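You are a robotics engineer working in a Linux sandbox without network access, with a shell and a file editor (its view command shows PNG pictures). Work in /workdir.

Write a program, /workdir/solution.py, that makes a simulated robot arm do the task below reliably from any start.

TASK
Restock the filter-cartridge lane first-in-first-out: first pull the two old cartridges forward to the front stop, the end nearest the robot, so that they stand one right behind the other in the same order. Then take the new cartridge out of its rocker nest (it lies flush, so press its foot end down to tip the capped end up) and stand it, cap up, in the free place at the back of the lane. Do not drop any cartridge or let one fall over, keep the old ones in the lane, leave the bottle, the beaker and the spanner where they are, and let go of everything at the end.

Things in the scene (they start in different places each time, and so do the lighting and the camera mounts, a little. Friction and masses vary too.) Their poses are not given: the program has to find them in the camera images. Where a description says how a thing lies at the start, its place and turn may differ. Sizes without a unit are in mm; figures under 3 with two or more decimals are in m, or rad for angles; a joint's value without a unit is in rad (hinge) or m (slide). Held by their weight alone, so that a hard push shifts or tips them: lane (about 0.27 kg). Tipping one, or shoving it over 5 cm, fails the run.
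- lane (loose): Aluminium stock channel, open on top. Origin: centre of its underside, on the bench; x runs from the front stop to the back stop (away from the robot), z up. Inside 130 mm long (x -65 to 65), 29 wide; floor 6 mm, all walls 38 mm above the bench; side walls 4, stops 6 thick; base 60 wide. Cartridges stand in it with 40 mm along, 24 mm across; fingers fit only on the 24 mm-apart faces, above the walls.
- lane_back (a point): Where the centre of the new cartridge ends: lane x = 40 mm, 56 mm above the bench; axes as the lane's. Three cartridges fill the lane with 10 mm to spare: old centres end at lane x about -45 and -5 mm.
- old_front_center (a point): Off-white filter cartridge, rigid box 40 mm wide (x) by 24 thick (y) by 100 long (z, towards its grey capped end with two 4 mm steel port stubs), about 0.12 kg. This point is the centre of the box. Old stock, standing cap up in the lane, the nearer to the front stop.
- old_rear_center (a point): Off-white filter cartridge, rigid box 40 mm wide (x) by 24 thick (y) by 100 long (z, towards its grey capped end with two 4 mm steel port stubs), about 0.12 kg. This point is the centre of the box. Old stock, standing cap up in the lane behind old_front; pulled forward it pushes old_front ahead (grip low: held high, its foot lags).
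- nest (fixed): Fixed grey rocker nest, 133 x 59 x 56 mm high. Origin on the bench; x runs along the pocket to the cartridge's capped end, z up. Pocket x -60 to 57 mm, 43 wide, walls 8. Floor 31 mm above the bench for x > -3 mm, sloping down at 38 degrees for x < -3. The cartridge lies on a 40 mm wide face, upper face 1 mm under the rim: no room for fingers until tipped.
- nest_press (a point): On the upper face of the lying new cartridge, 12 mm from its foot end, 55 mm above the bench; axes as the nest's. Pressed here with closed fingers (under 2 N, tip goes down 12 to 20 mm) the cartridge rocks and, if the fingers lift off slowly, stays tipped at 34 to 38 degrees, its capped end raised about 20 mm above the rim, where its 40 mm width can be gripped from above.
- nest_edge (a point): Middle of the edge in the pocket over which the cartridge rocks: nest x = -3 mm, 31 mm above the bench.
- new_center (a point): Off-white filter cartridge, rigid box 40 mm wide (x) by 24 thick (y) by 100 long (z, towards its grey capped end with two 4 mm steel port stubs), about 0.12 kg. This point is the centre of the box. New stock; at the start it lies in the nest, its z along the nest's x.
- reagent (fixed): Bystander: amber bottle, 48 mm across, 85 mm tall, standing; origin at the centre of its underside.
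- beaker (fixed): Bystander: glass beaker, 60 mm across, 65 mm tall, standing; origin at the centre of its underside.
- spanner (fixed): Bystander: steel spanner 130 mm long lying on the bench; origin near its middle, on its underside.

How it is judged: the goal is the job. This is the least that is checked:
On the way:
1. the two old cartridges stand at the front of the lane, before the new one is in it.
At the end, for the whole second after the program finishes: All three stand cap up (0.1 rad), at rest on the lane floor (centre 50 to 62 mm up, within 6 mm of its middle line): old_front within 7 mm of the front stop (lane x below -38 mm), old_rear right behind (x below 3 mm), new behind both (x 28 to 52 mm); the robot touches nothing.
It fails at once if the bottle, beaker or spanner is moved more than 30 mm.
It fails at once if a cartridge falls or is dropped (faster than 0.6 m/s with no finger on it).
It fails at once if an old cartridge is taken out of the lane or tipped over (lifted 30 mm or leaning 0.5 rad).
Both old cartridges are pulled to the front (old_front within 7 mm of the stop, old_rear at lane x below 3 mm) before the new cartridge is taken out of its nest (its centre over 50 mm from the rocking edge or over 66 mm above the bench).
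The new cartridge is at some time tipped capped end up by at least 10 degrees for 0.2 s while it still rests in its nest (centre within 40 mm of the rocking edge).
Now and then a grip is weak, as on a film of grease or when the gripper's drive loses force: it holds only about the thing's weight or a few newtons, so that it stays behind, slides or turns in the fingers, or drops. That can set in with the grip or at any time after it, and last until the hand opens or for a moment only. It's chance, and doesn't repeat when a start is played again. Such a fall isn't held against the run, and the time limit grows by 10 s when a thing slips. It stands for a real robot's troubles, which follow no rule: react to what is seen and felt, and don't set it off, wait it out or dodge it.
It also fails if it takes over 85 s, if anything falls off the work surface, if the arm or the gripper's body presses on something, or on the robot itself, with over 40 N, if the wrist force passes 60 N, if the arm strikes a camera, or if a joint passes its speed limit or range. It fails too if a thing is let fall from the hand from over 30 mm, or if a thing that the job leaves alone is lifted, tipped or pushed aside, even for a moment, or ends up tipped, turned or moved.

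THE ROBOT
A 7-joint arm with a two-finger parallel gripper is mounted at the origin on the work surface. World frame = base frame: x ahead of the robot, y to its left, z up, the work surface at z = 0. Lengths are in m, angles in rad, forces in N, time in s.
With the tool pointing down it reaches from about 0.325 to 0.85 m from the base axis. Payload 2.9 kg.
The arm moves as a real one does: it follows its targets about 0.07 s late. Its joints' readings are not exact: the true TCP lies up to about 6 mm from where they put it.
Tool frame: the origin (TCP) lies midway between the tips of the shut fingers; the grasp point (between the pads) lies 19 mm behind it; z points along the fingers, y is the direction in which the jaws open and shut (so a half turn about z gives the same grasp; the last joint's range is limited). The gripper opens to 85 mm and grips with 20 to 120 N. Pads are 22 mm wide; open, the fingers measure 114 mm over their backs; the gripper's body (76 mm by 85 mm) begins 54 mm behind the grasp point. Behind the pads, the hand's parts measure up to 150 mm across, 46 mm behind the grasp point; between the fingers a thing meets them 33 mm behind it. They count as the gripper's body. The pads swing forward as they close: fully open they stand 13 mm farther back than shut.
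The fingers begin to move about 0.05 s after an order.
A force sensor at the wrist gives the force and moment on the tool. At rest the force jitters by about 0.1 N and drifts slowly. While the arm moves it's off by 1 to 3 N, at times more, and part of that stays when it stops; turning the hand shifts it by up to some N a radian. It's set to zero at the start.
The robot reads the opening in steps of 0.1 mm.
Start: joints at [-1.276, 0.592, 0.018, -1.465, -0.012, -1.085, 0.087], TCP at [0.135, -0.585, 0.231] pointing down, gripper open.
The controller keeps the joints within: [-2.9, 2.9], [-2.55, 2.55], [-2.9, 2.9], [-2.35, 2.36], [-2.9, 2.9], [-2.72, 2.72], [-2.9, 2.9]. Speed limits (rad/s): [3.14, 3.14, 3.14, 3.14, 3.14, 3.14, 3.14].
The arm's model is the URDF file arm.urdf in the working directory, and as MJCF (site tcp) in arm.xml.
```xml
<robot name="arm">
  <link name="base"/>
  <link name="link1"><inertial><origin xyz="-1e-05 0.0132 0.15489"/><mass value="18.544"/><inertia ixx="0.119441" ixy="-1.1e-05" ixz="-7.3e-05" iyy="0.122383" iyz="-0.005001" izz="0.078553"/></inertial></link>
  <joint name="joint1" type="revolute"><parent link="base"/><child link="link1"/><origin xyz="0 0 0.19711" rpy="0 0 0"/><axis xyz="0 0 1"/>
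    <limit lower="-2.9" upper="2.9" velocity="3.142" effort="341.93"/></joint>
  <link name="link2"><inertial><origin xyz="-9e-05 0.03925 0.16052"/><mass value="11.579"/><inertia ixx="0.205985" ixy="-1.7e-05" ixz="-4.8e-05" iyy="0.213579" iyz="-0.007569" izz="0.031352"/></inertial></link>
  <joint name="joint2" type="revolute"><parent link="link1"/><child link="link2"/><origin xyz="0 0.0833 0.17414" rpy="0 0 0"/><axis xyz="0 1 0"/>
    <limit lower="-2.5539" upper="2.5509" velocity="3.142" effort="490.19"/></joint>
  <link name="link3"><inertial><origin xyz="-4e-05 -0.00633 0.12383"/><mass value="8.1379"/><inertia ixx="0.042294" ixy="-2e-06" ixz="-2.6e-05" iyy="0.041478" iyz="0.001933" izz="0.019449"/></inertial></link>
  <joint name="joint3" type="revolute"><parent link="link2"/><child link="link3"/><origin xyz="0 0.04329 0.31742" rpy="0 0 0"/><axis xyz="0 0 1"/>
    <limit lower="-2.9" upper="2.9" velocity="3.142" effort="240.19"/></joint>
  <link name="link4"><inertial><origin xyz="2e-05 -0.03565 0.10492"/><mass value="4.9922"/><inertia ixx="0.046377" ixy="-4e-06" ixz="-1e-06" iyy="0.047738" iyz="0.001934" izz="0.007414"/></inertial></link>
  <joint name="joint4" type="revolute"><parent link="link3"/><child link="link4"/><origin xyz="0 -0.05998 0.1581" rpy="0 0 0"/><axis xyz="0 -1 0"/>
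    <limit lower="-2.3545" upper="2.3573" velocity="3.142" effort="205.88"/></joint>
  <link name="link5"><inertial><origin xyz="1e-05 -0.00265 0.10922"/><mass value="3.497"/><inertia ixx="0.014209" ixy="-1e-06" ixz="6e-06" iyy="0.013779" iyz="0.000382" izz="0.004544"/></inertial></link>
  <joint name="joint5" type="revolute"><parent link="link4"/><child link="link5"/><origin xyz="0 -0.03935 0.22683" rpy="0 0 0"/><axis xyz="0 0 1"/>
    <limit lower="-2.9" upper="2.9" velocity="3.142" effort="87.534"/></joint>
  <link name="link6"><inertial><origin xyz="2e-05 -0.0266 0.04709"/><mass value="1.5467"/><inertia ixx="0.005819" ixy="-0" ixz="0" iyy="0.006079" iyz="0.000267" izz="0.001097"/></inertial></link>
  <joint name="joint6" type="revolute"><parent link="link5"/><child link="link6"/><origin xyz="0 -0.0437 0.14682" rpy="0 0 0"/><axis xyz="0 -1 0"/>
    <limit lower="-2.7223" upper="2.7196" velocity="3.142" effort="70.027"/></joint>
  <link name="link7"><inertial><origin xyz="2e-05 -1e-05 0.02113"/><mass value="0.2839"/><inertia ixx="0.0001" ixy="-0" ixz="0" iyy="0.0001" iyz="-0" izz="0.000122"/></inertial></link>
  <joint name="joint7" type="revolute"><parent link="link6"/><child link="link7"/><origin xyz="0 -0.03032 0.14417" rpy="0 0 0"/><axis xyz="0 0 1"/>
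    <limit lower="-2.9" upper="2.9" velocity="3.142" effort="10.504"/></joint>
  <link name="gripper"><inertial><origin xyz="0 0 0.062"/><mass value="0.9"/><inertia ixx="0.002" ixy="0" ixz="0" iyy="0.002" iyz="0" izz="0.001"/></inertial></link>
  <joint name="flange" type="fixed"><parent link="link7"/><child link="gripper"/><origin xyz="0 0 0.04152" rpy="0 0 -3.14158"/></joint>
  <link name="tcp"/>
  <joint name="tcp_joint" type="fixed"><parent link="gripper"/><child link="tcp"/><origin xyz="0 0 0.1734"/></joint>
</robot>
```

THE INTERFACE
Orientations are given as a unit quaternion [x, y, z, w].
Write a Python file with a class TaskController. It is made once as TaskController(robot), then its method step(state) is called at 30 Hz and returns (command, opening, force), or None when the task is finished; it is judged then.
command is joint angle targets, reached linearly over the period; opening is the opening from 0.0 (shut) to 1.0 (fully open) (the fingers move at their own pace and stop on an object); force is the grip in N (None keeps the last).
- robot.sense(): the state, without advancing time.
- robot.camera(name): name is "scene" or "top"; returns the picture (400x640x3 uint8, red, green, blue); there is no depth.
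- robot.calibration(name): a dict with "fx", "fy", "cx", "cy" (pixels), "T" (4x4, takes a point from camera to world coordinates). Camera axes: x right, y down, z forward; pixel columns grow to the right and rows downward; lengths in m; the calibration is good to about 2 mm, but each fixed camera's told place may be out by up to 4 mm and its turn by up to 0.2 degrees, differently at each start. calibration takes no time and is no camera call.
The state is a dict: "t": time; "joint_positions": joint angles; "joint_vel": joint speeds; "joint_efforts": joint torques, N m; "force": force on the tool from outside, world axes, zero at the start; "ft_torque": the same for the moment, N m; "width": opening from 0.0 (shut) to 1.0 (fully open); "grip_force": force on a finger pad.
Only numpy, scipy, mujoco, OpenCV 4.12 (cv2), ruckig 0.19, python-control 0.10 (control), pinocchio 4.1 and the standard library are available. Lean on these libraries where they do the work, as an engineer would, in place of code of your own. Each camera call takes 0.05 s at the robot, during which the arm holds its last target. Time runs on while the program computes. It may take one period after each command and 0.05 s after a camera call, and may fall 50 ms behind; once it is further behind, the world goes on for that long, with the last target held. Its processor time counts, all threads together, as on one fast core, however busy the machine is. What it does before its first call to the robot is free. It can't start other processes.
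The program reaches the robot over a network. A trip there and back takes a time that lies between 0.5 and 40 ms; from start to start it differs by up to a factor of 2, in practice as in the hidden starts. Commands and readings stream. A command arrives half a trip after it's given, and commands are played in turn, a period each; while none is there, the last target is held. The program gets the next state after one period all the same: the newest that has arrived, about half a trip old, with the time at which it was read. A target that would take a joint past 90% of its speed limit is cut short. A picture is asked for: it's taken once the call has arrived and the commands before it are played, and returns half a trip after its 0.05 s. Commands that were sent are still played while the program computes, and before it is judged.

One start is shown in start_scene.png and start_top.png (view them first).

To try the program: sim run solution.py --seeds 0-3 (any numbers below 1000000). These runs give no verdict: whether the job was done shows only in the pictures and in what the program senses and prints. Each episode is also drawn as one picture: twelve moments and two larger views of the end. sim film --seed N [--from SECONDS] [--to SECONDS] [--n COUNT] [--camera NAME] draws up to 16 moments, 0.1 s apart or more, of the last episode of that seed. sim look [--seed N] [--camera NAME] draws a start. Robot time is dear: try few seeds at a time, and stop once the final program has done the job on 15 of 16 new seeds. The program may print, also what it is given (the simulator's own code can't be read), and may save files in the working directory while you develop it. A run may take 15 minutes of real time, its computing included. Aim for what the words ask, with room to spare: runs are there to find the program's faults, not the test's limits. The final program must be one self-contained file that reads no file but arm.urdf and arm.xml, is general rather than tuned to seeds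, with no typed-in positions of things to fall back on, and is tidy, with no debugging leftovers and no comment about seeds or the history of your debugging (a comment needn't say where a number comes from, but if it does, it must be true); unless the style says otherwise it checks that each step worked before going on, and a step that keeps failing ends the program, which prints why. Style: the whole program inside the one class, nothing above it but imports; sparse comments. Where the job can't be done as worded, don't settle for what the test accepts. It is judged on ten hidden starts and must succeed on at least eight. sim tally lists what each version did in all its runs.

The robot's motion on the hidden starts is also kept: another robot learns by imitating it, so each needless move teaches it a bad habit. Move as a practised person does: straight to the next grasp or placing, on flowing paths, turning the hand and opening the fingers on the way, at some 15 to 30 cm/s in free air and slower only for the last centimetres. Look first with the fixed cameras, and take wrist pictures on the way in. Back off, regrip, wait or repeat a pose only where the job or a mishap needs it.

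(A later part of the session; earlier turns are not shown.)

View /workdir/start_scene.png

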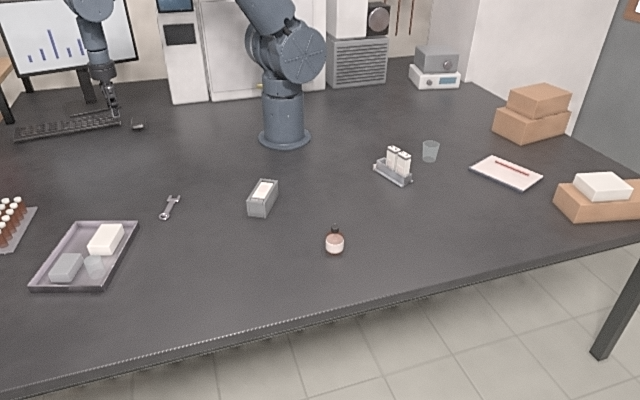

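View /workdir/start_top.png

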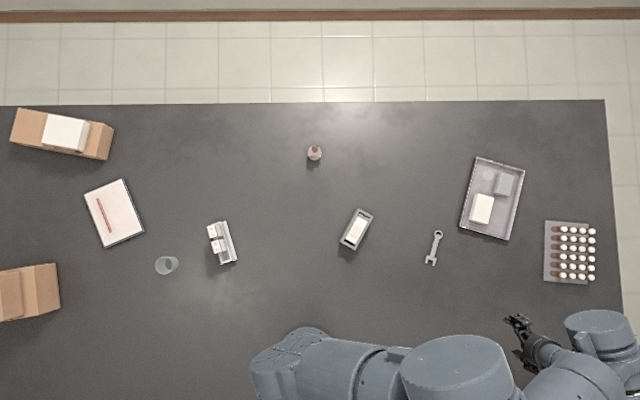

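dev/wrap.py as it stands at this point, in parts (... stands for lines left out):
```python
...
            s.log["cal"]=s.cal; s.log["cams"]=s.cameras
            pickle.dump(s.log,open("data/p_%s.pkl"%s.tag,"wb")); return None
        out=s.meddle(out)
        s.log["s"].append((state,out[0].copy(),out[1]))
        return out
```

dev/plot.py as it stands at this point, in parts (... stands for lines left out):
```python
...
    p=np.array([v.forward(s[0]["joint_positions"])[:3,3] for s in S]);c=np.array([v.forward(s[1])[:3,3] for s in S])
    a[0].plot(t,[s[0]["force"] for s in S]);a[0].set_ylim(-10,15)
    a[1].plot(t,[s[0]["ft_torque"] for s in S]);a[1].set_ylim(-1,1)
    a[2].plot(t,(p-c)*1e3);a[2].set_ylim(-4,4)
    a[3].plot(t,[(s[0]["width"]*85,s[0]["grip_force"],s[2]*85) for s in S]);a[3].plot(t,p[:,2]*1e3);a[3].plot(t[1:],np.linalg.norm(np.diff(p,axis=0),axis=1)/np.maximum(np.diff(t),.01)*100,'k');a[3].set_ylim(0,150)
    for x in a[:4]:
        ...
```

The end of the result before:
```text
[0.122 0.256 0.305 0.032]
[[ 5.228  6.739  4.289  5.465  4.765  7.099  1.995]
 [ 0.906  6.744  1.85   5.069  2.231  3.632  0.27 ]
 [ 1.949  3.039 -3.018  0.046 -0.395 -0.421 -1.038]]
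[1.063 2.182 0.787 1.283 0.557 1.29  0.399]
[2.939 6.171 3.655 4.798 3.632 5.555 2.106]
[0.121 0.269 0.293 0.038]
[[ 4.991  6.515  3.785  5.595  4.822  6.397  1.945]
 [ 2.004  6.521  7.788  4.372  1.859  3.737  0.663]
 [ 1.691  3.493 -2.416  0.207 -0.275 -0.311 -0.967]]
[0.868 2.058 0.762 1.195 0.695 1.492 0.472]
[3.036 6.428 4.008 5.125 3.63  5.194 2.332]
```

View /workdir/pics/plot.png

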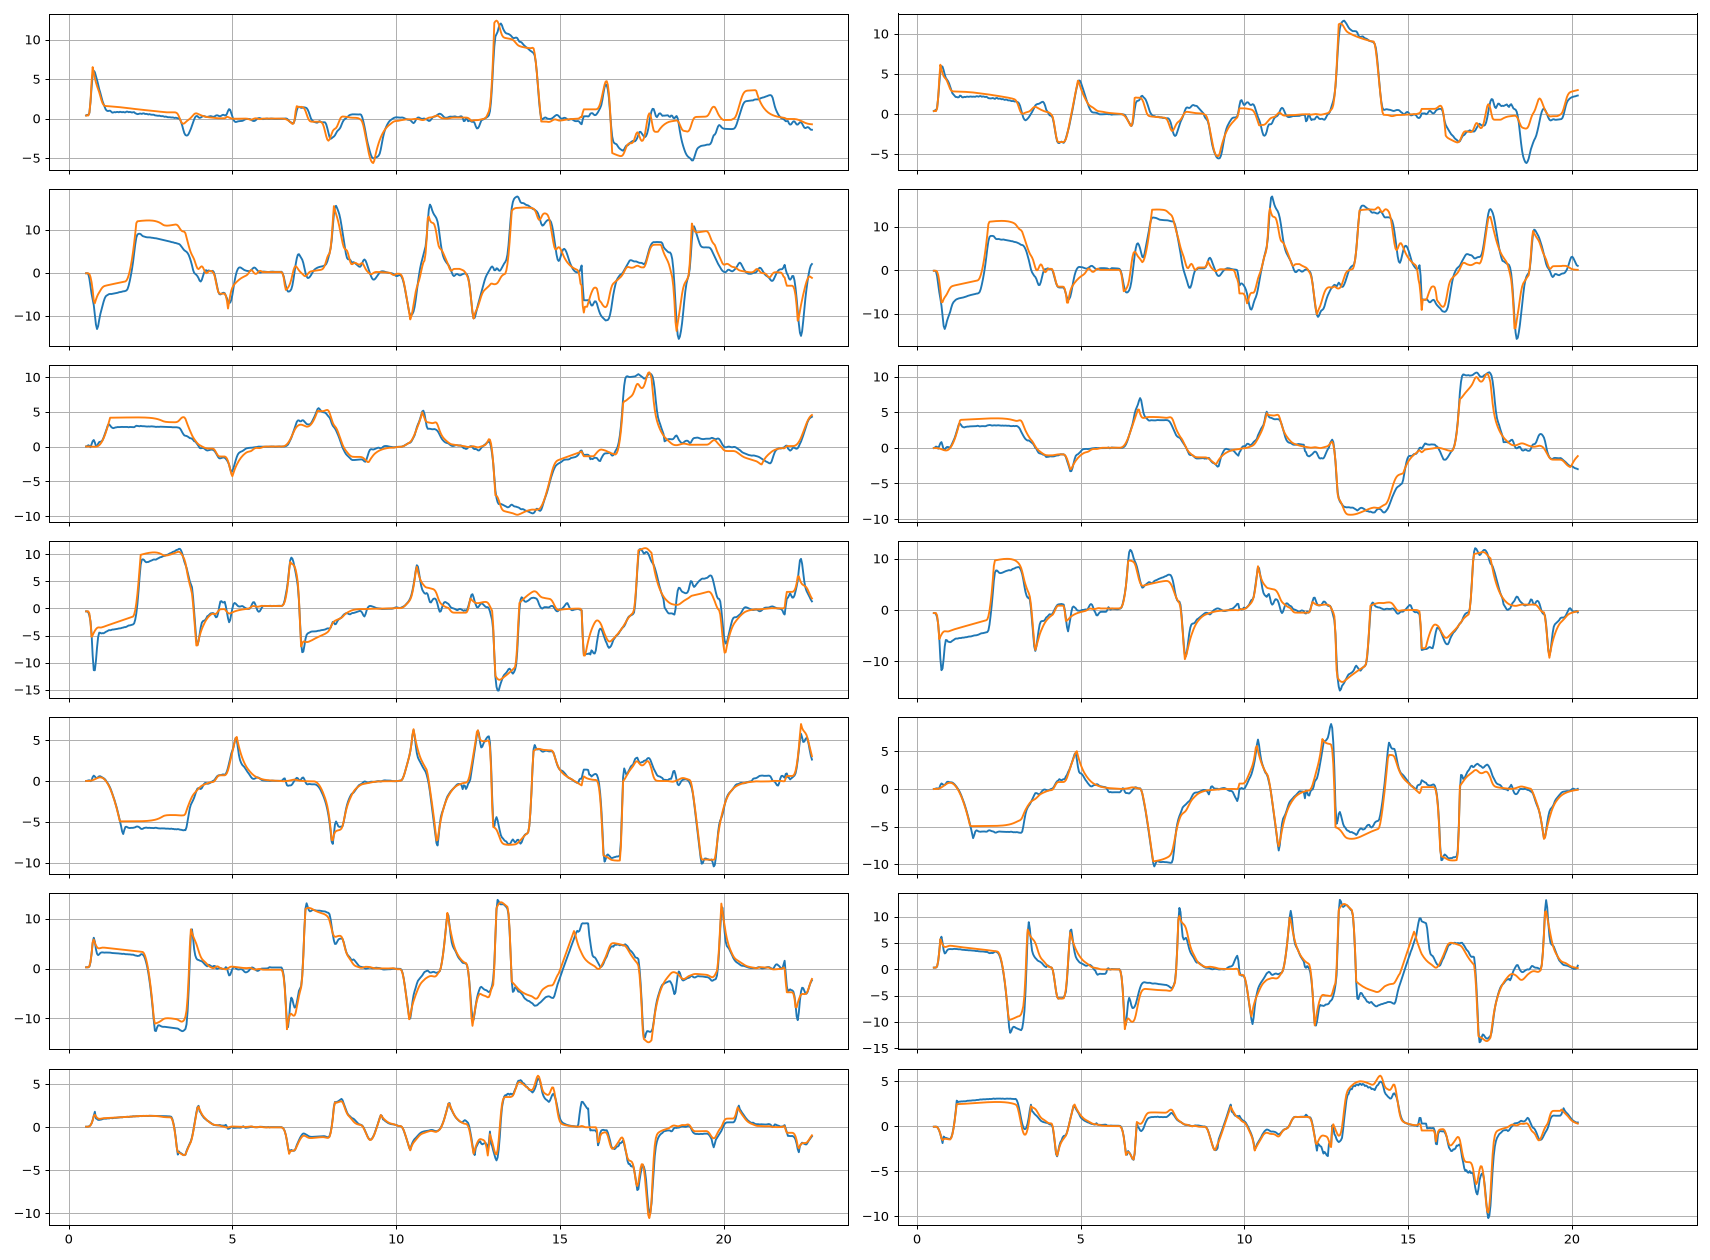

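```bash
cd /workdir; python - <<'E'
s=open('solution.py').read()
def rep(a,b,n=1):
    global s
    assert s.count(a)>=1,a
    s=s.replace(a,b) if n==0 else s.replace(a,b,n)
def cut(a,b,new):
    global s
    i=s.index(a);j=s.index(b,i) if b else len(s)
    s=s[:i]+new+s[j:]
rep('import least_squares','import differential_evolution, least_squares')
rep('''    SUBPIXELS = 5
''','''    SUBPIXELS = 5
    JOINT_FRICTION = np.array([4.5, 6.0, 3.5, 5.0, 4.2, 6.0, 1.7]) / 1000
''')
rep('''        self.job =''','''        self.q = self.last_q = None
        self.heading, self.absorbed = np.zeros(7), np.zeros(7)
        self.job =''')
cut('    def standing(self','    def lane_pose','''    @staticmethod
    def resting(x, y, z, heading, rise, roll):
        """Cartridge poses from the heading and rise of the capped end; at roll 0 a wide face is up."""
        angles = np.column_stack(np.broadcast_arrays(heading, np.pi / 2 - rise, np.pi / 2 + roll))
        poses = np.tile(np.eye(4), (len(angles), 1, 1))
        poses[:, :3, :3] = Rotation.from_euler("ZYZ", angles).as_matrix()
        poses[:, :3, 3] = np.column_stack(np.broadcast_arrays(x, y, z))
        return poses

    @staticmethod
    def lowest(pose):
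        return pose[2, 3] - np.abs(pose[2, :3]) @ [0.02, 0.012, 0.05]

''')
rep('''        self.dbg = image, drawn(x)
''','')
rep('''        tones = np.clip(tones, 0, 255)[label - 1]
''','''        misfit = np.log1p((residual / 20) ** 2)
        if not len(steps):
            return misfit.sum() + np.log1p(((image - back)[~used] / 20) ** 2).sum()
        tones = np.clip(tones, 0, 255)[label - 1]
''')
rep('residual * scale, np.mean(np.log1p((residual / 20) ** 2))','residual * scale, misfit.mean()')
cut('    def outline_score','    def stands_out','''    def edge_scorer(self, camera, grey, hidden):
        """A function that tells, for many poses at once, how well a cartridge's edges lie on the picture's."""
        slopes = np.dstack([cv2.Sobel(grey, -1, *d, scale=1 / 8) * ~hidden for d in ((1, 0), (0, 1))])
        half, signs = np.array([0.02, 0.012, 0.05]), 2 * self.CORNERS - 1
        first, axis = np.nonzero(self.CORNERS == 0)
        shares = np.linspace(0.1, 0.9, 6)

        def score(poses):
            uv = self.project(camera, (signs * half) @ poses[:, :3, :3].transpose(0, 2, 1) + poses[:, None, :3, 3])
            eye = np.einsum("nab,na->nb", poses[:, :3, :3], camera["eye"] - poses[:, :3, 3])
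            seen = ((eye[:, None] * signs[first] > half) & (np.arange(3) != axis[:, None])).any(2)
            run = uv[:, first + (1 << axis)] - uv[:, first]
            points = (uv[:, first, None] + run[:, :, None] * shares[:, None]).astype(np.float32)
            slope = cv2.remap(slopes, points.reshape(len(poses), -1, 2), None, cv2.INTER_LINEAR).reshape(points.shape)
            length = np.linalg.norm(run, axis=2) + 1e-9
            tx, ty = (run / length[..., None]).astype(np.float32).transpose(2, 0, 1)[..., None]
            across, along = slope[..., 0] * ty - slope[..., 1] * tx, slope[..., 0] * tx + slope[..., 1] * ty
            return (seen * length * (np.sqrt(np.abs(across)) - 0.8 * np.sqrt(np.abs(along))).mean(2)).sum(1)

        return score

''')
cut('        self.first = ','    def fixtures','''        self.map_bench(names, views, colours)

    def map_bench(self, names, views, colours):
        """Keeps each camera's view of the bench without the new cartridge, and lists the
        obstacles as points (x, y, height, room to leave around it)."""
        self.empty, self.busy, self.lane_was = {}, {}, self.lane_solid(self.lane, self.olds)
        pocket = self.solid(self.nest, np.array([[-0.06, -0.0215, 0.055, 0.057, 0.0215, 0.056]]))
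        rim = self.nest @ np.mgrid[-0.05:0.05:9j, -0.0255:0.0255:2j, 0.056:0.056:1j, 1:2].reshape(4, -1)
        for name, (_, grey), colour in zip(names, views, colours):
            u, v = np.rint(self.project(self.cameras[name], rim[:3].T)).astype(int).T
            self.empty[name] = np.where(self.silhouette(self.cameras[name], pocket, 0), 0.75 * np.median(grey[v, u]), grey)
            self.busy[name] = self.stands_out(colour)
        top = self.cameras["top"]
        clutter = self.busy["top"] & ~self.silhouette(top, self.fixtures(), 3)
        xy = self.on_plane(top, np.argwhere(clutter)[::3, ::-1], 0.04)[:, :2]
        xy = xy[np.linalg.norm(xy - self.lane[:2], axis=1) < 0.55]
        self.clutter = np.c_[xy, np.full(len(xy), 0.085), np.full(len(xy), 0.1)]

    def obstacles(self):
        points = [self.clutter]
        for pose, end, half, height, room in ((self.nest, 0.066, 0.026, 0.056, 0.068), (self.lane_pose(), 0.068, 0.016, 0.038, 0.07),
                                              (self.lane_pose() @ self.frame(-0.025), 0.038, 0.01, 0.11, 0.085)):
            xy = np.mgrid[-end:end:15j, -half:half:3j].reshape(2, -1).T @ pose[:2, :2].T + pose[:2, 3]
            points.append(np.c_[xy, np.full(len(xy), height), np.full(len(xy), room)])
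        return np.concatenate(points)

''')
rep('''        run, points = b[:2, 3] - a[:2, 3], self.obstacles[:, :2] - a[:2, 3]''','''        obstacles = self.obstacles()
        run, points = b[:2, 3] - a[:2, 3], obstacles[:, :2] - a[:2, 3]''')
rep('self.obstacles[near, 2]','obstacles[near, 2]')
rep('''    # ---- arm
''','''    def see_olds(self, view, front_was, lane_spread=0.002):
        """Finds the old cartridges anywhere along the lane; the rear one can only have pushed the front one."""
        nest, hand = self.solid(self.nest, self.NEST), self.hand_now()
        trials = [np.array([np.clip(rear - 0.04, -0.045, front_was), 0, 0, rear, 0, 0]) for rear in np.arange(-0.005, 0.046, 0.01)]
        window = self.solid(self.lane_pose(), np.array([[-0.071, -0.03, 0, 0.071, 0.03, 0.11]]))
        olds = min(trials, key=lambda olds: self.misfit(view, window, self.lane_solid(self.lane, olds), nest, hand))
        p, misfit = self.fit([view], lambda p, _: (self.lane_solid(p[:3], p[3:]), nest, hand), np.r_[self.lane, olds],
                             [lane_spread, lane_spread, 0.05 * (lane_spread > 0.002), 0.004, 0, 0, 0.004, 0.001, 0], (1.2, 0.8, 0.5, 0))
        self.lane, self.olds = p[:3], p[3:].reshape(2, 3)
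        print("DBG olds", self.lane * 1e3, self.olds.ravel() * 1e3, misfit)

    def olds_at_front(self):
        return self.olds[0, 0] < -0.039 and self.olds[1, 0] < 0.001

    def see_lean(self, ref, touched):
        """Pose of the held cartridge, meant to be upright on the bench, that may have turned about the jaw axis."""
        view, things = self.picture("scene"), self.fixtures()
        tool, hand = self.felt(), self.hand_now()
        turns, dx, dz = np.mgrid[-1:1:51j, -0.006:0.006:5j, -0.003:0.012:6j].reshape(3, -1)
        slips = np.tile(np.eye(4), (len(turns), 1, 1))
        slips[:, :3, :3] = Rotation.from_euler("y", turns[:, None]).as_matrix()
        slips[:, 0, 3], slips[:, 2, 3] = dx, dz - 0.008
        poses = tool @ slips @ self.frame(z=0.008) @ ref
        hidden = self.silhouette(view[0], hand, 2) | self.silhouette(view[0], things, 1)
        scores = self.edge_scorer(*view, hidden)(poses)
        best = scores.argmax()
        turned = abs(turns[best]) > 0.1 and scores[best] > 1.25 * scores[np.abs(turns) < 0.1].max()
        guess = poses[best] if turned else tool @ ref
        print("DBG lean", turns[best], scores[best], scores[np.abs(turns) < 0.1].max())
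        self.see_hand(view, np.concatenate([things, self.solid(guess, self.CARTRIDGE)]))
        guess, hand = self.felt() @ np.linalg.inv(tool) @ guess, self.hand_now()

        def placed(p):
            pose = guess.copy()
            pose[:3, :3] = cv2.Rodrigues(p[3] * tool[:3, 1])[0] @ guess[:3, :3]
            pose[:3, 3] += tool[:3, 1] * p[0] + np.cross(tool[:3, 1], [0, 0, 1]) * p[1] + [0, 0, p[2]]
            return self.raised(pose, -self.lowest(pose)) if touched else pose

        p, misfit = self.fit([view], lambda p, _: (self.solid(placed(p), self.CARTRIDGE), things, hand), np.zeros(4),
                             [0.002 * touched, 0.004, 0.004 * (not touched), 0.1], (1.2, 0.8, 0.5, 0))
        print("DBG new", p * 1e3, misfit)
        return placed(p)

    def find_new(self):
        """Finds the new cartridge wherever it has come to rest, from what has changed on the bench."""
        views = [self.picture(name) for name in self.empty]
        self.see_olds(views[1], self.olds[0, 0], 0.006)
        lane, hand = self.lane_solid(self.lane, self.olds), self.hand_now()
        scorers, changes = [], []
        for name, (camera, grey) in zip(self.empty, views):
            hidden = self.silhouette(camera, np.concatenate([lane, self.lane_was, hand]), 2)
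            change = grey - self.empty[name] * np.median(grey[::4, ::4] / (self.empty[name][::4, ::4] + 1))
            scorers.append(self.edge_scorer(camera, change, hidden))
            changes.append(np.clip((change - 18) / 18, -1, 1).astype(np.float32) * ~hidden)
        top, brighter = views[0][0], changes[0]
        _, _, stats, centres = cv2.connectedComponentsWithStats(cv2.morphologyEx((brighter > 0).astype(np.uint8), cv2.MORPH_OPEN, None))
        centres = self.on_plane(top, centres[1:], 0.04)[:, :2]
        areas = stats[1:, cv2.CC_STAT_AREA] * (np.linalg.norm(centres - self.new[:2, 3], axis=1) < 0.3)
        slot = self.lane_pose() @ self.frame(0.04, 0, 0.056)
        print("DBG blobs", areas)
        if areas.max(initial=0) < 30:
            return slot
        cx, cy = centres[areas.argmax()]
        inside = np.mgrid[-0.014:0.014:3j, -0.007:0.007:2j, -0.042:0.042:7j].reshape(3, -1).T
        pixel = np.linalg.norm(np.diff(self.on_plane(top, [[320, 200], [321, 200]], 0.04), axis=0))

        def score(poses):
            uv = self.project(top, inside @ poses[:, :3, :3].transpose(0, 2, 1) + poses[:, None, :3, 3]).astype(np.float32)
            area = np.abs(poses[:, 2, :3]) @ [0.024 * 0.1, 0.04 * 0.1, 0.04 * 0.024] / pixel ** 2
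            return sum(scorer(poses) for scorer in scorers) + 0.7 * area * cv2.remap(brighter, uv, None, cv2.INTER_LINEAR).mean(1)

        # Ways to rest, as ranges of (height, rise, roll); the freer ones must fit clearly better.
        quarter, found = np.pi / 2, []
        for trust, z, rise, roll in ((1, (0.012, 0.012), (0, 0), (0, 0)), (1, (0.02, 0.02), (0, 0), (quarter, quarter)),
                                     (1, (0.05, 0.05), (quarter, quarter), (0, 0)),
                                     (0.88, (0.015, 0.095), (0, quarter), (-0.3, 0.3)),
                                     (0.85, (0.015, 0.095), (0, quarter), (0.3, np.pi - 0.3))):
            bounds = [(cx - 0.04, cx + 0.04), (cy - 0.04, cy + 0.04), z, (-np.pi, np.pi), rise, roll]
            best = differential_evolution(lambda p: -score(self.resting(*p)), bounds, "rand1bin", maxiter=60, popsize=20, tol=1e-3, mutation=(0.3, 0.7),
                                          recombination=0.9, seed=0, polish=False, vectorized=True, updating="deferred")
            found.append((-best.fun * trust, best.x, np.minimum(np.ptp(bounds, axis=1), [0.004] * 3 + [0.1] * 3)))
        known = [self.nest @ self.in_nest(tilt, slide) for tilt in (0, self.TIPPED) for slide in np.linspace(-0.006, 0.004, 6)]
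        scores = score(np.array(known))
        print("DBG found", [(round(f[0]), f[1]) for f in found], scores.reshape(2, -1).max(1))
        value, start, spread = max(found, key=lambda item: item[0])
        if scores.max() > 0.9 * value:
            return known[scores.argmax()]
        things = self.fixtures()
        fits = []
        for turn in ([0] if start[4] > 0.15 else [0, np.pi]):
            guess = start * [1, 1, 1, 1, np.cos(turn), np.cos(turn)] + [0, 0, 0, turn, 0, 0]
            p, _ = self.fit(views, lambda p, _: (self.solid(self.resting(*p)[0], self.CARTRIDGE), things, self.NOTHING), guess, spread)
            fits.append(self.resting(*p)[0])
        window = self.solid(fits[0], np.array([[-0.025, -0.015, -0.065, 0.025, 0.015, 0.065]]))
        misfits = [sum(self.misfit(view, window, self.solid(pose, self.CARTRIDGE), things, self.NOTHING, 0) for view in views) for pose in fits]
        print("DBG ends", misfits)
        return fits[np.argmin(misfits)]

    # ---- arm
''')
rep('''    def compare(self, camera, grey, scene, x, steps, blur):''','''    def compare(self, camera, grey, scene, x, steps, blur, window=None):''')
rep('np.concatenate([focus, hand[:12]])).reshape','np.concatenate([focus, moving]) if window is None else window).reshape')
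rep('''        focus, others, hand = scene(x)
''','''        focus, others, hand = scene(x)
        moving = hand[:12] if len(steps) and any((scene(x + step)[2] != hand).any() for step in steps[:1]) else self.NOTHING
''')
rep('''    def fit(self, views''','''    def misfit(self, view, window, focus, others, hand, blur=0.8):
        """Total misfit within a fixed window, by which rival scenes can be ranked."""
        return self.compare(*view, lambda _: (focus, others, hand), None, [], blur, window)

    def fit(self, views''')
cut('    def move(self','    def pause','''    def move(self, legs, ref=np.eye(4), fingers=None, touch=None, until=None, holding=None):
        """Follows the legs. fingers maps a leg's number to the opening ordered as it begins. Gives True if
        the move was ended by support from below (from leg number touch on) or by until(leg number).
        holding is the size of what is carried."""
        joints, numbers = self.plan(legs, ref)
        forces = [self.state["force"]]
        for i, number in enumerate(numbers):
            self.opening = (fingers or {}).get(number, self.opening)
            forces.append(self.state["force"])
            push = forces[-1] - np.median(forces[-12:-1], axis=0)
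            if touch is not None and number >= touch and push[2] > 2.8:
                yield from self.give_way(np.array([0, 0, 1]), 0.0002)
                return True
            if until and until(number):
                return True
            if i > 12 and np.linalg.norm(push) > 14:
                yield from self.give_way(push / np.linalg.norm(push), 0.003)
                raise self.Mishap("the hand ran into something")
            if holding and self.width() < holding - 0.008:
                for ahead in (0, 1, 2, 2, 3):
                    self.q = joints[min(i + ahead, len(joints) - 1)]
                    yield
                self.new = self.felt() @ ref
                raise self.Mishap("the cartridge slipped from the fingers")
            self.q = joints[i]
            yield
        return False

    def give_way(self, direction, extra):
        """Takes back the part of the command that the hand has not yet followed into a contact."""
        pose = self.commanded()
        pose[:3, 3] += direction * ((self.felt() - pose)[:3, 3] @ direction + extra)
        self.q = self.inverse(pose, self.q)
        yield from self.pause(0.07)

''')
cut('    def grip(self','    def release','''    def grip(self, size, pose=None):
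        """Closes gently on a thing of that size, once the hand has settled on pose."""
        start, goal = self.q, self.q if pose is None else self.inverse(pose, self.q, 3)
        for _ in range(2):
            settled, stalled = False, 0
            for tick in range(1, 60):
                self.q = start + (goal - start) * (0.5 - 0.5 * np.cos(np.pi * min(tick / 6, 1)))
                settled = settled or tick > 16 or np.linalg.norm((self.felt() - self.forward(goal))[:3, 3]) < 0.0015
                self.opening = max(0.0 if settled else size + 0.007, min(self.opening - 0.07 * self.DT, size + 0.016))
                yield
                stalled += self.opening < size - 0.012
                if self.state["grip_force"] > 0.8 * self.GRIP or stalled > 8:
                    break
            self.opening = 0.0
            print("DBG grip", self.width(), self.state["grip_force"], self.state["force"], self.state["t"])
            if abs(self.width() - size) > 0.004:
                raise self.Mishap("the fingers did not close on the cartridge")
            if self.state["grip_force"] > 0.5 * self.GRIP:
                return
            print("The grip is weak; gripping again.")
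            start = goal
            yield from self.release(size + 0.02, size + 0.012)
        raise self.Mishap("the grip stays weak")

''')
cut('    # ---- the job',None,'''    def rise(self):
        here = self.commanded()
        if here[2, 3] < self.CLEAR_HEIGHT - 0.01:
            yield from self.move([(self.raised(here, 0.003), 0.06, 0), (self.raised(here, self.CLEAR_HEIGHT - here[2, 3]), 0.2, 0)])

    # ---- the job

    def pull_forward(self):
        """Draws the rear cartridge along, just off the floor, until the front one is felt to meet the stop."""
        lane, (x, y, _) = self.lane_pose(), self.olds[1]
        legs = self.route(self.downward(lane, x, y, self.CLEAR_HEIGHT))
        grasp = self.downward(lane, x, y, self.HOLD_HEIGHT)
        yield from self.move(legs + [(self.raised(grasp, 0.012), 0.16, 0), (grasp, 0.06, 0)], fingers={len(legs) - 1: 0.058})
        self.see_hand(self.picture("scene"), self.fixtures(), 0.004)
        yield from self.grip(0.024, grasp)
        moments = []

        def stopped(leg):
            # The wrist moment is far quieter than the force.
            moments.append(-self.state["ft_torque"] @ lane[:3, 1])
            near = (self.felt() - lane)[:3, 3] @ lane[:3, 0] < -0.002
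            return self.state["grip_force"] < 0.5 * self.GRIP or near and min(moments[-2:]) > np.median(moments[-14:-3]) + 0.13

        height, slow = self.HOLD_HEIGHT + 0.002, min(0.003, x - 0.003)
        felt = yield from self.move([(self.downward(lane, x - 0.002, y, height), 0.03, 0.002), (self.downward(lane, slow, 0, height), 0.055, 0),
                                     (self.downward(lane, -0.011, 0, height - 0.001), 0.02, 0)], until=stopped)
        felt = felt and self.state["grip_force"] > 0.5 * self.GRIP
        print("DBG pulled", felt, (np.linalg.inv(lane) @ self.felt())[:3, 3] * 1e3)
        yield from self.give_way(lane[:3, 0], 0)
        yield from self.release(0.054, 0.04)
        if felt:
            self.olds = np.array([[-0.045, 0, 0], [-0.005, 0, 0]])
        else:
            yield from self.rise()
            self.see_olds(self.picture("scene"), self.olds[0, 0], 0.004)
            if not self.olds_at_front():
                raise self.Mishap("the old cartridges did not come to the front stop")

    def tip_new(self, deeper):
        """Presses the foot end down along its own arc, then brings the open fingers astride the raised end."""
        above = self.downward(self.nest, -0.031, 0, 0.064)
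        legs = self.route(self.raised(above, self.CLEAR_HEIGHT - 0.064))
        yield from self.move(legs + [(self.raised(above, 0.01), 0.18, 0), (above, 0.06, 0)], fingers={len(legs) - 1: 0.0})
        view = self.picture("scene")
        self.see_hand(view, np.concatenate([self.fixtures(), self.solid(self.new, self.CARTRIDGE)]))
        self.see_olds(view, self.front_was)
        if not self.olds_at_front():
            return False
        hit = yield from self.move([(self.downward(self.nest, -0.032, 0, 0.058), 0.04, 0.003),
                                    (self.downward(self.nest, -0.043, 0, 0.0415 - deeper), 0.028, 0)], touch=1)
        print("DBG press", hit, (np.linalg.inv(self.nest) @ self.felt())[:3, 3])
        self.new = self.nest @ self.in_nest(self.TIPPED, -0.002)
        yield from self.move([(self.raised(self.commanded(), 0.007), 0.025, 0),
                              (self.downward(self.nest, -0.041, 0, 0.066), 0.1, 0.005),
                              (self.downward(self.nest, -0.038, 0, 0.086), 0.1, 0.015),
                              (self.downward(self.nest, 0.018, 0, 0.08), 0.12, 0.02),
                              (self.downward(self.nest, 0.018, 0, 0.0605), 0.05, 0)], fingers={2: 0.062}, touch=4)
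        return True

    def reach_fallen(self):
        """Brings the open fingers astride a cartridge that lies or leans somewhere; gives its size between them."""
        across = int(abs(self.new[2, 1]) < abs(self.new[2, 0]))
        size, axis, obstacles, options = (0.04, 0.024)[across], self.new[:3, 2], self.obstacles(), []
        heading, rise = np.arctan2(axis[1], axis[0]), np.arcsin(axis[2])
        in_nest = np.all(np.abs(np.linalg.solve(self.nest, self.new[:, 3])[:2]) < [0.075, 0.03])
        for tilt in np.unique(np.maximum(np.radians([45, 35, 25, 55, 15]) - rise, 0)):
            for station in (0.028, 0.018, 0.008, 0):
                pose = self.frame(*(self.new[:3, 3] + station * axis), heading, np.pi + tilt)
                pose = pose @ self.frame(z=0.006)
                sunk = 0.056 * in_nest + 0.004 + 0.011 * np.sin(tilt) - pose[2, 3]
                if sunk > 0.014:
                    continue
                pose = self.raised(pose, max(sunk, 0))
                hand = self.hand_solid(pose, size + 0.02)
                points = np.concatenate([hand.reshape(-1, 3), hand.mean(1)])
                gaps = np.maximum(np.linalg.norm(points[:, None, :2] - obstacles[:, :2], axis=2) - 0.008, points[:, 2:] - obstacles[:, 2])
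                cost = 300 * max(0.006 - gaps.min(), 0) + 2 * abs(tilt + rise - np.radians(45)) + 20 * (0.028 - station)
                options += [(cost, pose), (cost, pose @ self.frame(yaw=np.pi))]
        best = np.inf, None
        for cost, pose in sorted(options, key=lambda option: option[0]):
            if cost > best[0] - 2.5:
                break
            hold, above = np.linalg.inv(self.new) @ pose, self.raised(pose, self.CLEAR_HEIGHT - pose[2, 3])
            way = [leg[0] for leg in self.route(above)] + [pose]
            if self.effort(way) < np.inf:
                cost += min(self.effort(way + [place @ hold]) for place in self.standing_places(hold))
                best = min(best, (cost, pose), key=lambda option: option[0])
        pose = best[1]
        if pose is None:
            raise self.Mishap("the cartridge lies where it cannot be gripped")
        legs = self.route(self.raised(pose, self.CLEAR_HEIGHT - pose[2, 3]))
        over = self.raised(pose, 0.03)
        yield from self.move(legs + [(over, 0.14, 0)], fingers={0: size + 0.026})
        self.see_hand(self.picture("scene"), np.concatenate([self.fixtures(), self.solid(self.new, self.CARTRIDGE)]), 0.003)
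        if (yield from self.move([(self.raised(pose, 0.02), 0.04, 0.004), (pose, 0.025, 0)], touch=0)):
            if self.felt()[2, 3] > pose[2, 3] + 0.008:
                raise self.Mishap("the fingers landed on something")
            yield from self.move([(self.raised(self.commanded(), 0.005), 0.04, 0)])
        return size

    def standing_places(self, hold):
        """Free places to stand the cartridge beside the lane, best first, the hand leaning away from the lane."""
        lane, obstacles, places = self.lane_pose(), self.obstacles(), []
        slot = (lane @ [0.04, 0, 0, 1])[:2]
        crowded = cv2.blur((self.busy["scene"] | self.silhouette(self.cameras["scene"], self.fixtures(), 1)).astype(np.float32), (17, 31))
        for side in (-1, 1):
            pose = lane @ self.frame(z=0.05, yaw=np.pi / 2 * (abs(hold[1, 1]) > 0.7))
            if side * (pose @ hold)[:3, 2] @ lane[:3, 1] > 0:
                pose = pose @ self.frame(yaw=np.pi)
            points = np.mgrid[-0.15:0.12:19j, side * 0.1:side * 0.175:6j, 0.05:0.05:1j].reshape(3, -1).T @ lane[:3, :3].T + lane[:3, 3]
            xy = points[:, :2]
            wrist = np.linalg.norm(xy + (pose[:3, :3] @ (hold @ [0, 0, -0.36, 1])[:3])[:2], axis=1)
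            u, v = np.rint(self.project(self.cameras["scene"], points)).astype(int).T
            cost = (np.linalg.norm(xy - self.new[:2, 3], axis=1) + 1.5 * np.linalg.norm(xy - slot, axis=1)
                    + 12 * np.maximum(obstacles[:, 3] - cdist(xy, obstacles[:, :2]), 0).max(1) + 0.3 * crowded[v, u]
                    + 3 * np.maximum(np.abs(wrist - 0.57) - 0.15, 0)
                    + 10 * np.maximum(np.abs(np.linalg.norm(xy, axis=1) - 0.55) - 0.16, 0))
            pose[:3, 3] = points[cost.argmin()]
            places.append((cost.min(), pose))
        return [pose for _, pose in sorted(places, key=lambda place: place[0])]

    def stand_new(self, size):
        """Lifts the gripped cartridge, rights it and stands it on the bench, still gripped."""
        hold = np.linalg.inv(self.new) @ self.commanded()
        ref = np.linalg.inv(hold)
        place = next((p for p in self.standing_places(hold) if self.effort([p @ hold]) < np.inf), None)
        if place is None:
            raise self.Mishap("no place to stand the cartridge is in reach")
        print("DBG place", (np.linalg.inv(self.lane_pose()) @ place)[:3, 3])
        height = max(self.tallest_between(self.new, place, 0.055) + 0.07, self.new[2, 3] + 0.04, 0.085)
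        lifted = self.frame(*(0.02 * self.new[:2, 2]), height + 0.008 - self.new[2, 3]) @ self.new
        over = self.blend(lifted, place, 0.9)
        over[:3, 3] = *place[:2, 3], height
        legs = [(self.blend(self.new, lifted, 0.1), 0.05, 0), (lifted, 0.18, 0.02), (over, self.FAST, 0.04), (self.raised(place, 0.018), 0.16, 0)]
        for _ in range(3):
            touched = yield from self.move(legs + [(self.raised(place, -0.006), 0.022, 0)], ref, touch=len(legs) - 1, holding=size)
            print("DBG stood", touched, (self.felt() @ ref)[:3, 3])
            self.new = self.see_lean(ref, touched)
            if self.new[2, 2] > np.cos(0.13) and self.lowest(self.new) < 0.004:
                self.new = self.frame(*(self.new @ [0, 0, -0.05, 1])[:2], 0.05, np.arctan2(self.new[1, 0], self.new[0, 0]))
                return
            print("The cartridge has turned in the fingers; righting it.")
            ref = np.linalg.inv(self.felt()) @ self.new
            legs = [(self.raised(self.new, 0.02), 0.08, 0.01), (self.raised(place, 0.02), 0.12, 0.004)]
        raise self.Mishap("the cartridge does not stand upright")

    def swivel(self):
        """Lets go of the standing cartridge and turns the hand about its top, onto the wide faces."""
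        yield from self.release(self.STROKE, 0.058)
        grasp, pads = self.downward(self.new, 0, 0, 0.014), self.frame(z=-0.019)
        yield from self.move([(self.blend(self.commanded(), grasp, 0.85) @ pads, self.FAST, 0.01), (grasp @ pads, 0.12, 0)],
                             pads, fingers={1: 0.056})

    def reach_standing(self):
        grasp = self.downward(self.new, 0, 0, 0.014)
        legs = self.route(self.raised(grasp, 0.075))
        yield from self.move(legs + [(self.raised(grasp, 0.012), 0.14, 0), (grasp, 0.05, 0)], fingers={0: 0.066})
        self.see_hand(self.picture("scene"), np.concatenate([self.fixtures(), self.solid(self.new, self.CARTRIDGE)]), 0.003)
        return grasp

    def see_hold(self):
        """Pose, in the tool frame, of the cartridge that has just been gripped where it stands."""
        view = self.picture("scene")
        things, hand, tool = self.fixtures(), self.hand_now(), self.felt()

        def upright(p):
            return self.frame(*(tool @ [p[3], 0, 0, 1])[:2] + p[:2], self.new[2, 3], np.arctan2(tool[1, 0], tool[0, 0]))

        along = (self.new - tool)[:3, 3] @ tool[:3, 0]
        p, misfit = self.fit([view], lambda p, _: (self.solid(upright(p), self.CARTRIDGE), things, hand + p[:3]),
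                             [0, 0, 0, along], [0.002, 0.002, 0.001, 0.002], (1.0, 0.5, 0, 0))
        self.bias += p[:3]
        print("DBG regrip", self.bias * 1e3, along, p[3], misfit)
        return np.linalg.inv(self.felt()) @ upright(p)

    def see_over_lane(self, ref):
        """Measures hand and lane against each other; gives ref, corrected if the cartridge has slid or turned."""
        view = self.picture("scene")
        nest, hand, tool = self.solid(self.nest, self.NEST), self.hand_now(), self.felt()

        def slipped(slide, turn):
            return self.frame(z=slide - 0.015, pitch=turn) @ self.frame(z=0.015) @ ref

        def scene(p, _):
            held = self.solid(self.frame(*p[:2]) @ tool @ slipped(*p[2:4]), self.CARTRIDGE)
            return np.concatenate([held, self.lane_solid(p[4:], self.olds)]), nest, hand + [*p[:2], 0]

        start = np.r_[0, 0, 0, 0, self.lane]
        window = self.solid(tool @ ref, np.array([[-0.045, -0.015, -0.08, 0.045, 0.015, 0.055]]))
        trials = [(0, 0), (0.007, 0), (0.014, 0), (0.021, 0), (0, 0.15), (0, -0.15), (0.007, 0.3), (0.007, -0.3)]
        misfits = [self.misfit(view, window, *scene(np.r_[0, 0, trial, self.lane], 0)) for trial in trials]
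        slip = min(misfits) < 0.9 * misfits[0]
        start[2:4] = trials[np.argmin(misfits) * slip]
        p, misfit = self.fit([view], scene, start, [0.002, 0.002, 0.004 if slip else 0.001, 0.1 * slip, 0.001, 0.001, 0], (1.0, 0.5, 0, 0))
        print("DBG hover", np.round(misfits), p[:4] * 1e3, (p[4:] - self.lane) * 1e3, misfit)
        self.bias[:2] += p[:2]
        self.lane = p[4:]
        return slipped(*p[2:4])

    def insert(self):
        """Carries the cartridge in from the side, behind the old ones, and lowers it into the free place."""
        ref = self.see_hold()
        start = self.commanded() @ ref
        flip = np.pi * (self.downward(self.lane_pose(), 0, 0, 0)[:3, 0] @ self.lane_pose()[:3, 0] < 0)

        def slot(x, y, foot):
            return self.lane_pose() @ self.frame(x, y, foot + 0.05, flip)

        beside = slot(0.052, np.copysign(0.05, np.linalg.solve(self.lane_pose(), start)[1, 3]), 0)
        foot = max(self.tallest_between(start, beside, 0.03) + 0.02, 0.068)
        yield from self.move([(self.raised(start, 0.003), 0.04, 0), (self.raised(start, foot - self.lowest(start)), 0.2, 0.03),
                              (self.raised(beside, foot), 0.22, 0.03), (slot(0.048, 0, 0.068), 0.16, 0.015), (slot(0.043, 0, 0.052), 0.07, 0)],
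                             ref, holding=0.024)
        for dx, dy in ((0, 0), (-0.003, 0), (-0.001, 0.0025), (-0.001, -0.0025), (-0.006, 0)):
            ref = self.see_over_lane(ref)
            x = 0.04 + dx
            yield from self.move([(slot(x, dy, 0.045), 0.035, 0.002), (slot(x, dy, 0.034), 0.022, 0), (slot(0.04, dy, 0.012), 0.05, 0),
                                  (slot(0.04, dy, 0.001), 0.016, 0)], ref, touch=0, holding=0.024)
            self.new = self.felt() @ ref
            print("DBG placed", self.lowest(self.new))
            if self.lowest(self.new) < 0.024:
                return
            print("The cartridge met the lane's rim; trying again.")
            yield from self.move([(self.raised(self.commanded(), 0.008), 0.04, 0)], holding=0.024)
        raise self.Mishap("the cartridge does not enter the lane")

    def check_lane(self):
        """True if the new cartridge is seen standing in the lane; measures the old ones too."""
        view = self.picture("scene")
        nest, hand = self.solid(self.nest, self.NEST), self.hand_now()
        p, misfit = self.fit([view], lambda p, _: (self.lane_solid(p[:3], p[3:]), nest, hand), np.r_[self.lane, self.olds.ravel(), 0.04, 0, 0],
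                             [0.002, 0.002, 0] + [0.003, 0.001, 0] * 3)
        self.lane, self.olds = p[:3], p[3:9].reshape(2, 3)
        full = self.lane_solid(p[:3], p[3:])
        misfits = [self.misfit(view, full, boxes, nest, hand) for boxes in (full, self.lane_solid(self.lane, self.olds))]
        print("DBG end", p * 1e3, misfit, misfits)
        return misfits[0] < misfits[1] and 0.028 < p[9] < 0.052

    def stock_new(self, attempt):
        """Takes the new cartridge from wherever it is into the lane; True once it is seen there."""
        in_lane, in_nest = (np.linalg.solve(base, self.new) for base in (self.lane_pose(), self.nest))
        upright = self.new[2, 2] > 0.97
        if not (upright and abs(in_lane[0, 3] - 0.04) < 0.02 and abs(in_lane[1, 3]) < 0.01):
            if upright:
                yield from self.grip(0.024, (yield from self.reach_standing()))
            else:
                if np.linalg.norm(in_nest[:3, 3] - [0, 0, 0.043]) < 0.01 and abs(in_nest[2, 2]) < 0.2:
                    if not (yield from self.tip_new(0.002 * attempt)):
                        return False
                    size = 0.04
                else:
                    size = yield from self.reach_fallen()
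                yield from self.grip(size)
                yield from self.stand_new(size)
                yield from self.swivel()
                yield from self.grip(0.024)
            yield from self.insert()
            yield from self.release(0.05, 0.034)
            yield from self.rise()
        if not self.check_lane():
            raise self.Mishap("the new cartridge is not seen in the lane")
        return True

    def recover(self):
        """Sets down what is still held, swings out of the top camera's way and looks for the new cartridge."""
        if self.state["grip_force"] > 0.3 * self.GRIP and 0.02 < self.width() < 0.044 and self.state["force"][2] < 2:
            here = self.commanded()
            yield from self.move([(self.raised(here, min(0.02 - here[2, 3], -0.001)), 0.025, 0)], touch=0)
        if self.width() > 0.015:
            yield from self.release(min(self.width() + 0.025, self.STROKE), min(self.width() + 0.015, 0.08))
        bearing = np.arctan2(self.new[1, 3], self.new[0, 3])
        aside = self.downward(self.frame(yaw=bearing + np.copysign(0.65, bearing)), 0.44, 0, 0.2)
        yield from self.move(self.route(aside))
        self.new = self.find_new()
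        print("DBG at", self.new[:3, 3], self.new[:3, 2], self.new[:3, 0])

    def restock(self):
        self.survey()
        self.front_was, stocked, mishaps = self.olds[0, 0], False, 0
        for _ in range(8):
            pulling = not self.olds_at_front()
            if stocked and not pulling:
                print("Done: the lane is restocked.")
                return
            try:
                if pulling:
                    yield from self.pull_forward()
                else:
                    stocked = yield from self.stock_new(mishaps)
            except self.Mishap as reason:
                print(f"Mishap at {self.state['t']:.1f} s: {reason}.")
                mishaps += 1
                if mishaps > 4:
                    raise
                if pulling:
                    yield from self.release(0.054, 0.04)
                else:
                    yield from self.recover()
        raise self.Mishap("the old cartridges do not stay at the front")

    def friction_lead(self):
        """Offset that takes up each joint's friction as it changes direction. It fades in slow
        motion, where the arm's own servo takes over."""
        change, self.last_q = self.q - self.last_q, self.q
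        self.heading = np.clip(self.heading + change / 0.0008, -1, 1)
        lead = self.JOINT_FRICTION * self.heading - self.absorbed
        if np.abs(change).max() < 0.3 * self.DT:
            self.absorbed += lead * self.DT / 0.25
        return lead

    def step(self, state):
        self.state = state
        if self.q is None:
            self.q = self.last_q = np.array(state["joint_positions"])
        try:
            next(self.job)
        except StopIteration:
            return None
        except self.Mishap as reason:
            print(f"Giving up: {reason}.")
            return None
        return self.q + self.friction_lead(), self.opening / self.STROKE, self.GRIP
''')
rep('from scipy.spatial.transform','from scipy.spatial.distance import cdist\nfrom scipy.spatial.transform')
open('solution.py','w').write(s)
E
sed -i 's/(state,out\[0\].copy(),out\[1\])/(state,s.q.copy(),out[1])/' dev/wrap.py
sed -i 's/a\[2\].plot(t,(p-c)\*1e3)/a[2].plot(t[4:],(p[4:]-.65*c[:-4]-.35*c[1:-3])*1e3)/; s/a\[2\].set_ylim(-4,4)/a[2].set_ylim(-8,8)/' dev/plot.py
sim run dev/wrap.py --seeds 1-3
```

```text
seed 1: ran (15.92 s, 0.56 s of it while the program computed)
  peaks (forces smoothed over 0.04 s; joint_speed as a share of its limit): {'wrist_N': 8.82, 'joint_speed': 0.18}
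  printed:
    tag 42704
    DBG survey [ 0.586 -0.052  0.594 -0.059  0.152 -0.001] [ 0.528  0.161  0.537  0.154  0.271 -0.009 -0.001  0.     0.036 -0.001  0.   ] 0.15444529375962188 0.42162775631304383 [ 7.866 -7.518] [ 8.69  -7.893]
    DBG hand [-5.57   8.071 -0.991] 0.6777701348689071
    DBG grip 0.0232903981264637 50.094292759895325 [-0.136  0.657  6.771] 5.325
    DBG pulled True [-2.858  0.135 68.618]
    DBG hand [-6.687  5.556 -2.49 ] 0.4998524966677662
    DBG olds [530.523 154.969 270.996] [-40.848   0.      0.     -3.434  -3.399   0.   ] 0.5239933130388217
    DBG press True [-0.041  0.001  0.046]
    DBG grip 0.03842915690866511 40.4913192987442 [-0.658  4.159  2.919] 11.6917
    DBG place [-0.    -0.115  0.05 ]
    Mishap at 12.3 s: the cartridge slipped from the fingers.
    DBG olds [530.535 155.216 230.128] [-44.031   0.      0.     -3.347  -3.615   0.   ] 0.5079381759125147
    DBG blobs [ 75 334   0   0   0   0   0   0   0   0   0   0   0   0   0   0   0   0   0   0   0   0   0   0   0   0   0   0   0   0   0   0   0   0   0   0   0   0   0   0   0   0   0   0   0   0]
    Traceback (most recent call last):
      File "<string>", line 966, in restock
      File "<string>", line 931, in stock_new
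      File "<string>", line 813, in stand_new
      File "<string>", line 618, in move
    TaskController.Mishap: the cartridge slipped from the fingers
    
    During handling of the above exception, another exception occurred:
    
    Traceback (most recent call last):
    TypeError: TaskController.find_new.<locals>.<lambda>() takes 1 positional argument but 9 were given
    
    The above exception was the direct cause of the following exception:
    
    Traceback (most recent call last):
    TypeError: The map-like callable must be of the form f(func, iterable)
    
    The above exception was the direct cause of the following exception:
    
    Traceback (most recent call last):
      File "/workdir/dev/wrap.py", line 21, in step
        try: out=super().step(state)
                 ~~~~~~~~~~~~^^^^^^^
      File "<string>", line 993, in step
      File "<string>", line 975, in restock
      File "<string>", line 951, in recover
      File "<string>", line 489, in find_new
    RuntimeError: The map-like callable must be of the form f(func, iterable), returning a sequence of numbers the same length as 'iterable'
seed 2: ran (18.61 s, 0.54 s of it while the program computed)
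  peaks (forces smoothed over 0.04 s; joint_speed as a share of its limit): {'wrist_N': 3.76, 'joint_speed': 0.22}
  printed:
    tag 43672
    DBG survey [ 0.647  0.212  0.642  0.214 -0.103 -0.001] [ 0.566 -0.094  0.564 -0.093 -0.247 -0.013 -0.     0.     0.042 -0.001  0.   ] 0.14912445965497778 0.29987898441776284 [-4.867  2.115] [-1.51  1.27]
    DBG hand [-0.35   2.034 -3.238] 0.5052488637695927
    DBG grip 0.0232903981264637 48.938148021698 [ 0.047  1.046 -0.528] 4.5
    DBG pulled False [35.833 -0.136 68.655]
    DBG olds [ 565.462  -93.659 -245.339] [-14.662   0.      0.     39.026   0.473   0.   ] 0.3047027801689079
    Mishap at 5.9 s: the old cartridges did not come to the front stop.
    DBG hand [ 0.257  1.845 -2.986] 0.5206817605533844
    DBG grip 0.0232903981264637 49.10135865211487 [-1.257  0.058 -0.338] 7.2917
    DBG pulled True [-4.753  0.069 68.403]
    DBG hand [-0.911  5.738 -1.582] 0.5181110049079796
    DBG olds [ 564.406  -93.189 -245.339] [-47.451   0.      0.     -4.424   1.491   0.   ] 0.3113137824623737
    DBG press True [-0.039 -0.001  0.047]
    DBG grip 0.012292154566744729 0.0 [ 0.327 -0.    -0.038] 14.475
    Mishap at 14.5 s: the fingers did not close on the cartridge.
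    DBG olds [ 564.152  -93.305 -254.764] [-47.731   0.      0.     -3.262   1.816   0.   ] 0.31573698066000616
    DBG blobs [372   0   0   0   0   0   0   0   0   0   0   0   0   0   0   0   0   0   0   0   0   0   0   0]
    Traceback (most recent call last):
      File "<string>", line 966, in restock
      File "<string>", line 930, in stock_new
      File "<string>", line 650, in grip
    TaskController.Mishap: the fingers did not close on the cartridge
    
    During handling of the above exception, another exception occurred:
    
    Traceback (most recent call last):
    TypeError: TaskController.find_new.<locals>.<lambda>() takes 1 positional argument but 9 were given
    
    The above exception was the direct cause of the following exception:
    
    Traceback (most recent call last):
    TypeError: The map-like callable must be of the form f(func, iterable)
    
    The above exception was the direct cause of the following exception:
    
    Traceback (most recent call last):
      File "/workdir/dev/wrap.py", line 21, in step
        try: out=super().step(state)
                 ~~~~~~~~~~~~^^^^^^^
      File "<string>", line 993, in step
      File "<string>", line 975, in restock
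      File "<string>", line 951, in recover
      File "<string>", line 489, in find_new
    RuntimeError: The map-like callable must be of the form f(func, iterable), returning a sequence of numbers the same length as 'iterable'
seed 3: ran (26.06 s, 0.75 s of it while the program computed)
  peaks (forces smoothed over 0.04 s; joint_speed as a share of its limit): {'wrist_N': 17.25, 'joint_speed': 0.6}
  printed:
    tag 44998
    DBG survey [ 0.606 -0.15   0.608 -0.148 -0.028 -0.001] [ 0.567  0.218  0.571  0.216  0.051 -0.014  0.001  0.     0.035 -0.     0.   ] 0.1489119510104 0.2972810514319355 [1.863 1.748] [ 4.386 -1.988]
    DBG hand [-3.479  2.417 -0.577] 0.6733414564638547
    DBG grip 0.0232903981264637 49.25332188606262 [-0.287 -0.982  3.51 ] 5.4833
    DBG pulled True [-6.189  0.102 68.363]
    DBG hand [-4.187 -0.989 -0.845] 0.6121675295148096
    DBG olds [563.855 217.977  51.274] [-48.327   0.      0.     -5.665  -1.999   0.   ] 0.3794890691875101
    DBG press True [-0.04   0.001  0.047]
    DBG grip 0.038040983606557374 51.46994411945343 [-0.652 -0.168  1.52 ] 12.55
    DBG place [ 0.015 -0.115  0.05 ]
    DBG stood True [0.585 0.104 0.056]
    DBG lean -0.07999999999999996 448.9343336447475 448.9343336447475
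    DBG hand [-3.883 -2.928 -1.536] 1.0443394440795244
    DBG new [  3.777  -1.638   0.    -59.499] 0.48990530961421075
    DBG grip 0.023161007025761123 49.7592955827713 [-1.199  0.806  7.471] 18.825
    DBG regrip [-3.35   1.197 -0.005] -0.0007217828637879642 0.0009496633019684866 0.5257131371370202
    DBG hover [ 733.  805.  856.  934.  909.  976. 1140. 1059.] [-2.012  1.814  0.68   0.   ] [-0.003  0.234  0.   ] 0.5538350612250482
    DBG placed 0.03661897251761701
    The cartridge met the lane's rim; trying again.
    DBG hover [ 740.  762.  837.  903.  968.  779. 1117.  900.] [ 0.052 -1.677  0.815  0.   ] [-0.034 -0.241  0.   ] 0.5131245274675118
    DBG placed 0.004179996764850966
    DBG end [564.508 217.888  51.274 -48.392   0.575   0.     -5.476  -1.714   0.     42.731  -0.162   0.   ] 0.39446209060522347 [np.float64(454.68239895382374), np.float64(811.2984404036233)]
    Done: the lane is restocked.
seed 1 drawn, picture: /workdir/pics/film_23_1.png
seed 2 drawn, picture: /workdir/pics/film_23_2.png
seed 3 drawn, picture: /workdir/pics/film_23_3.png
3 run
```

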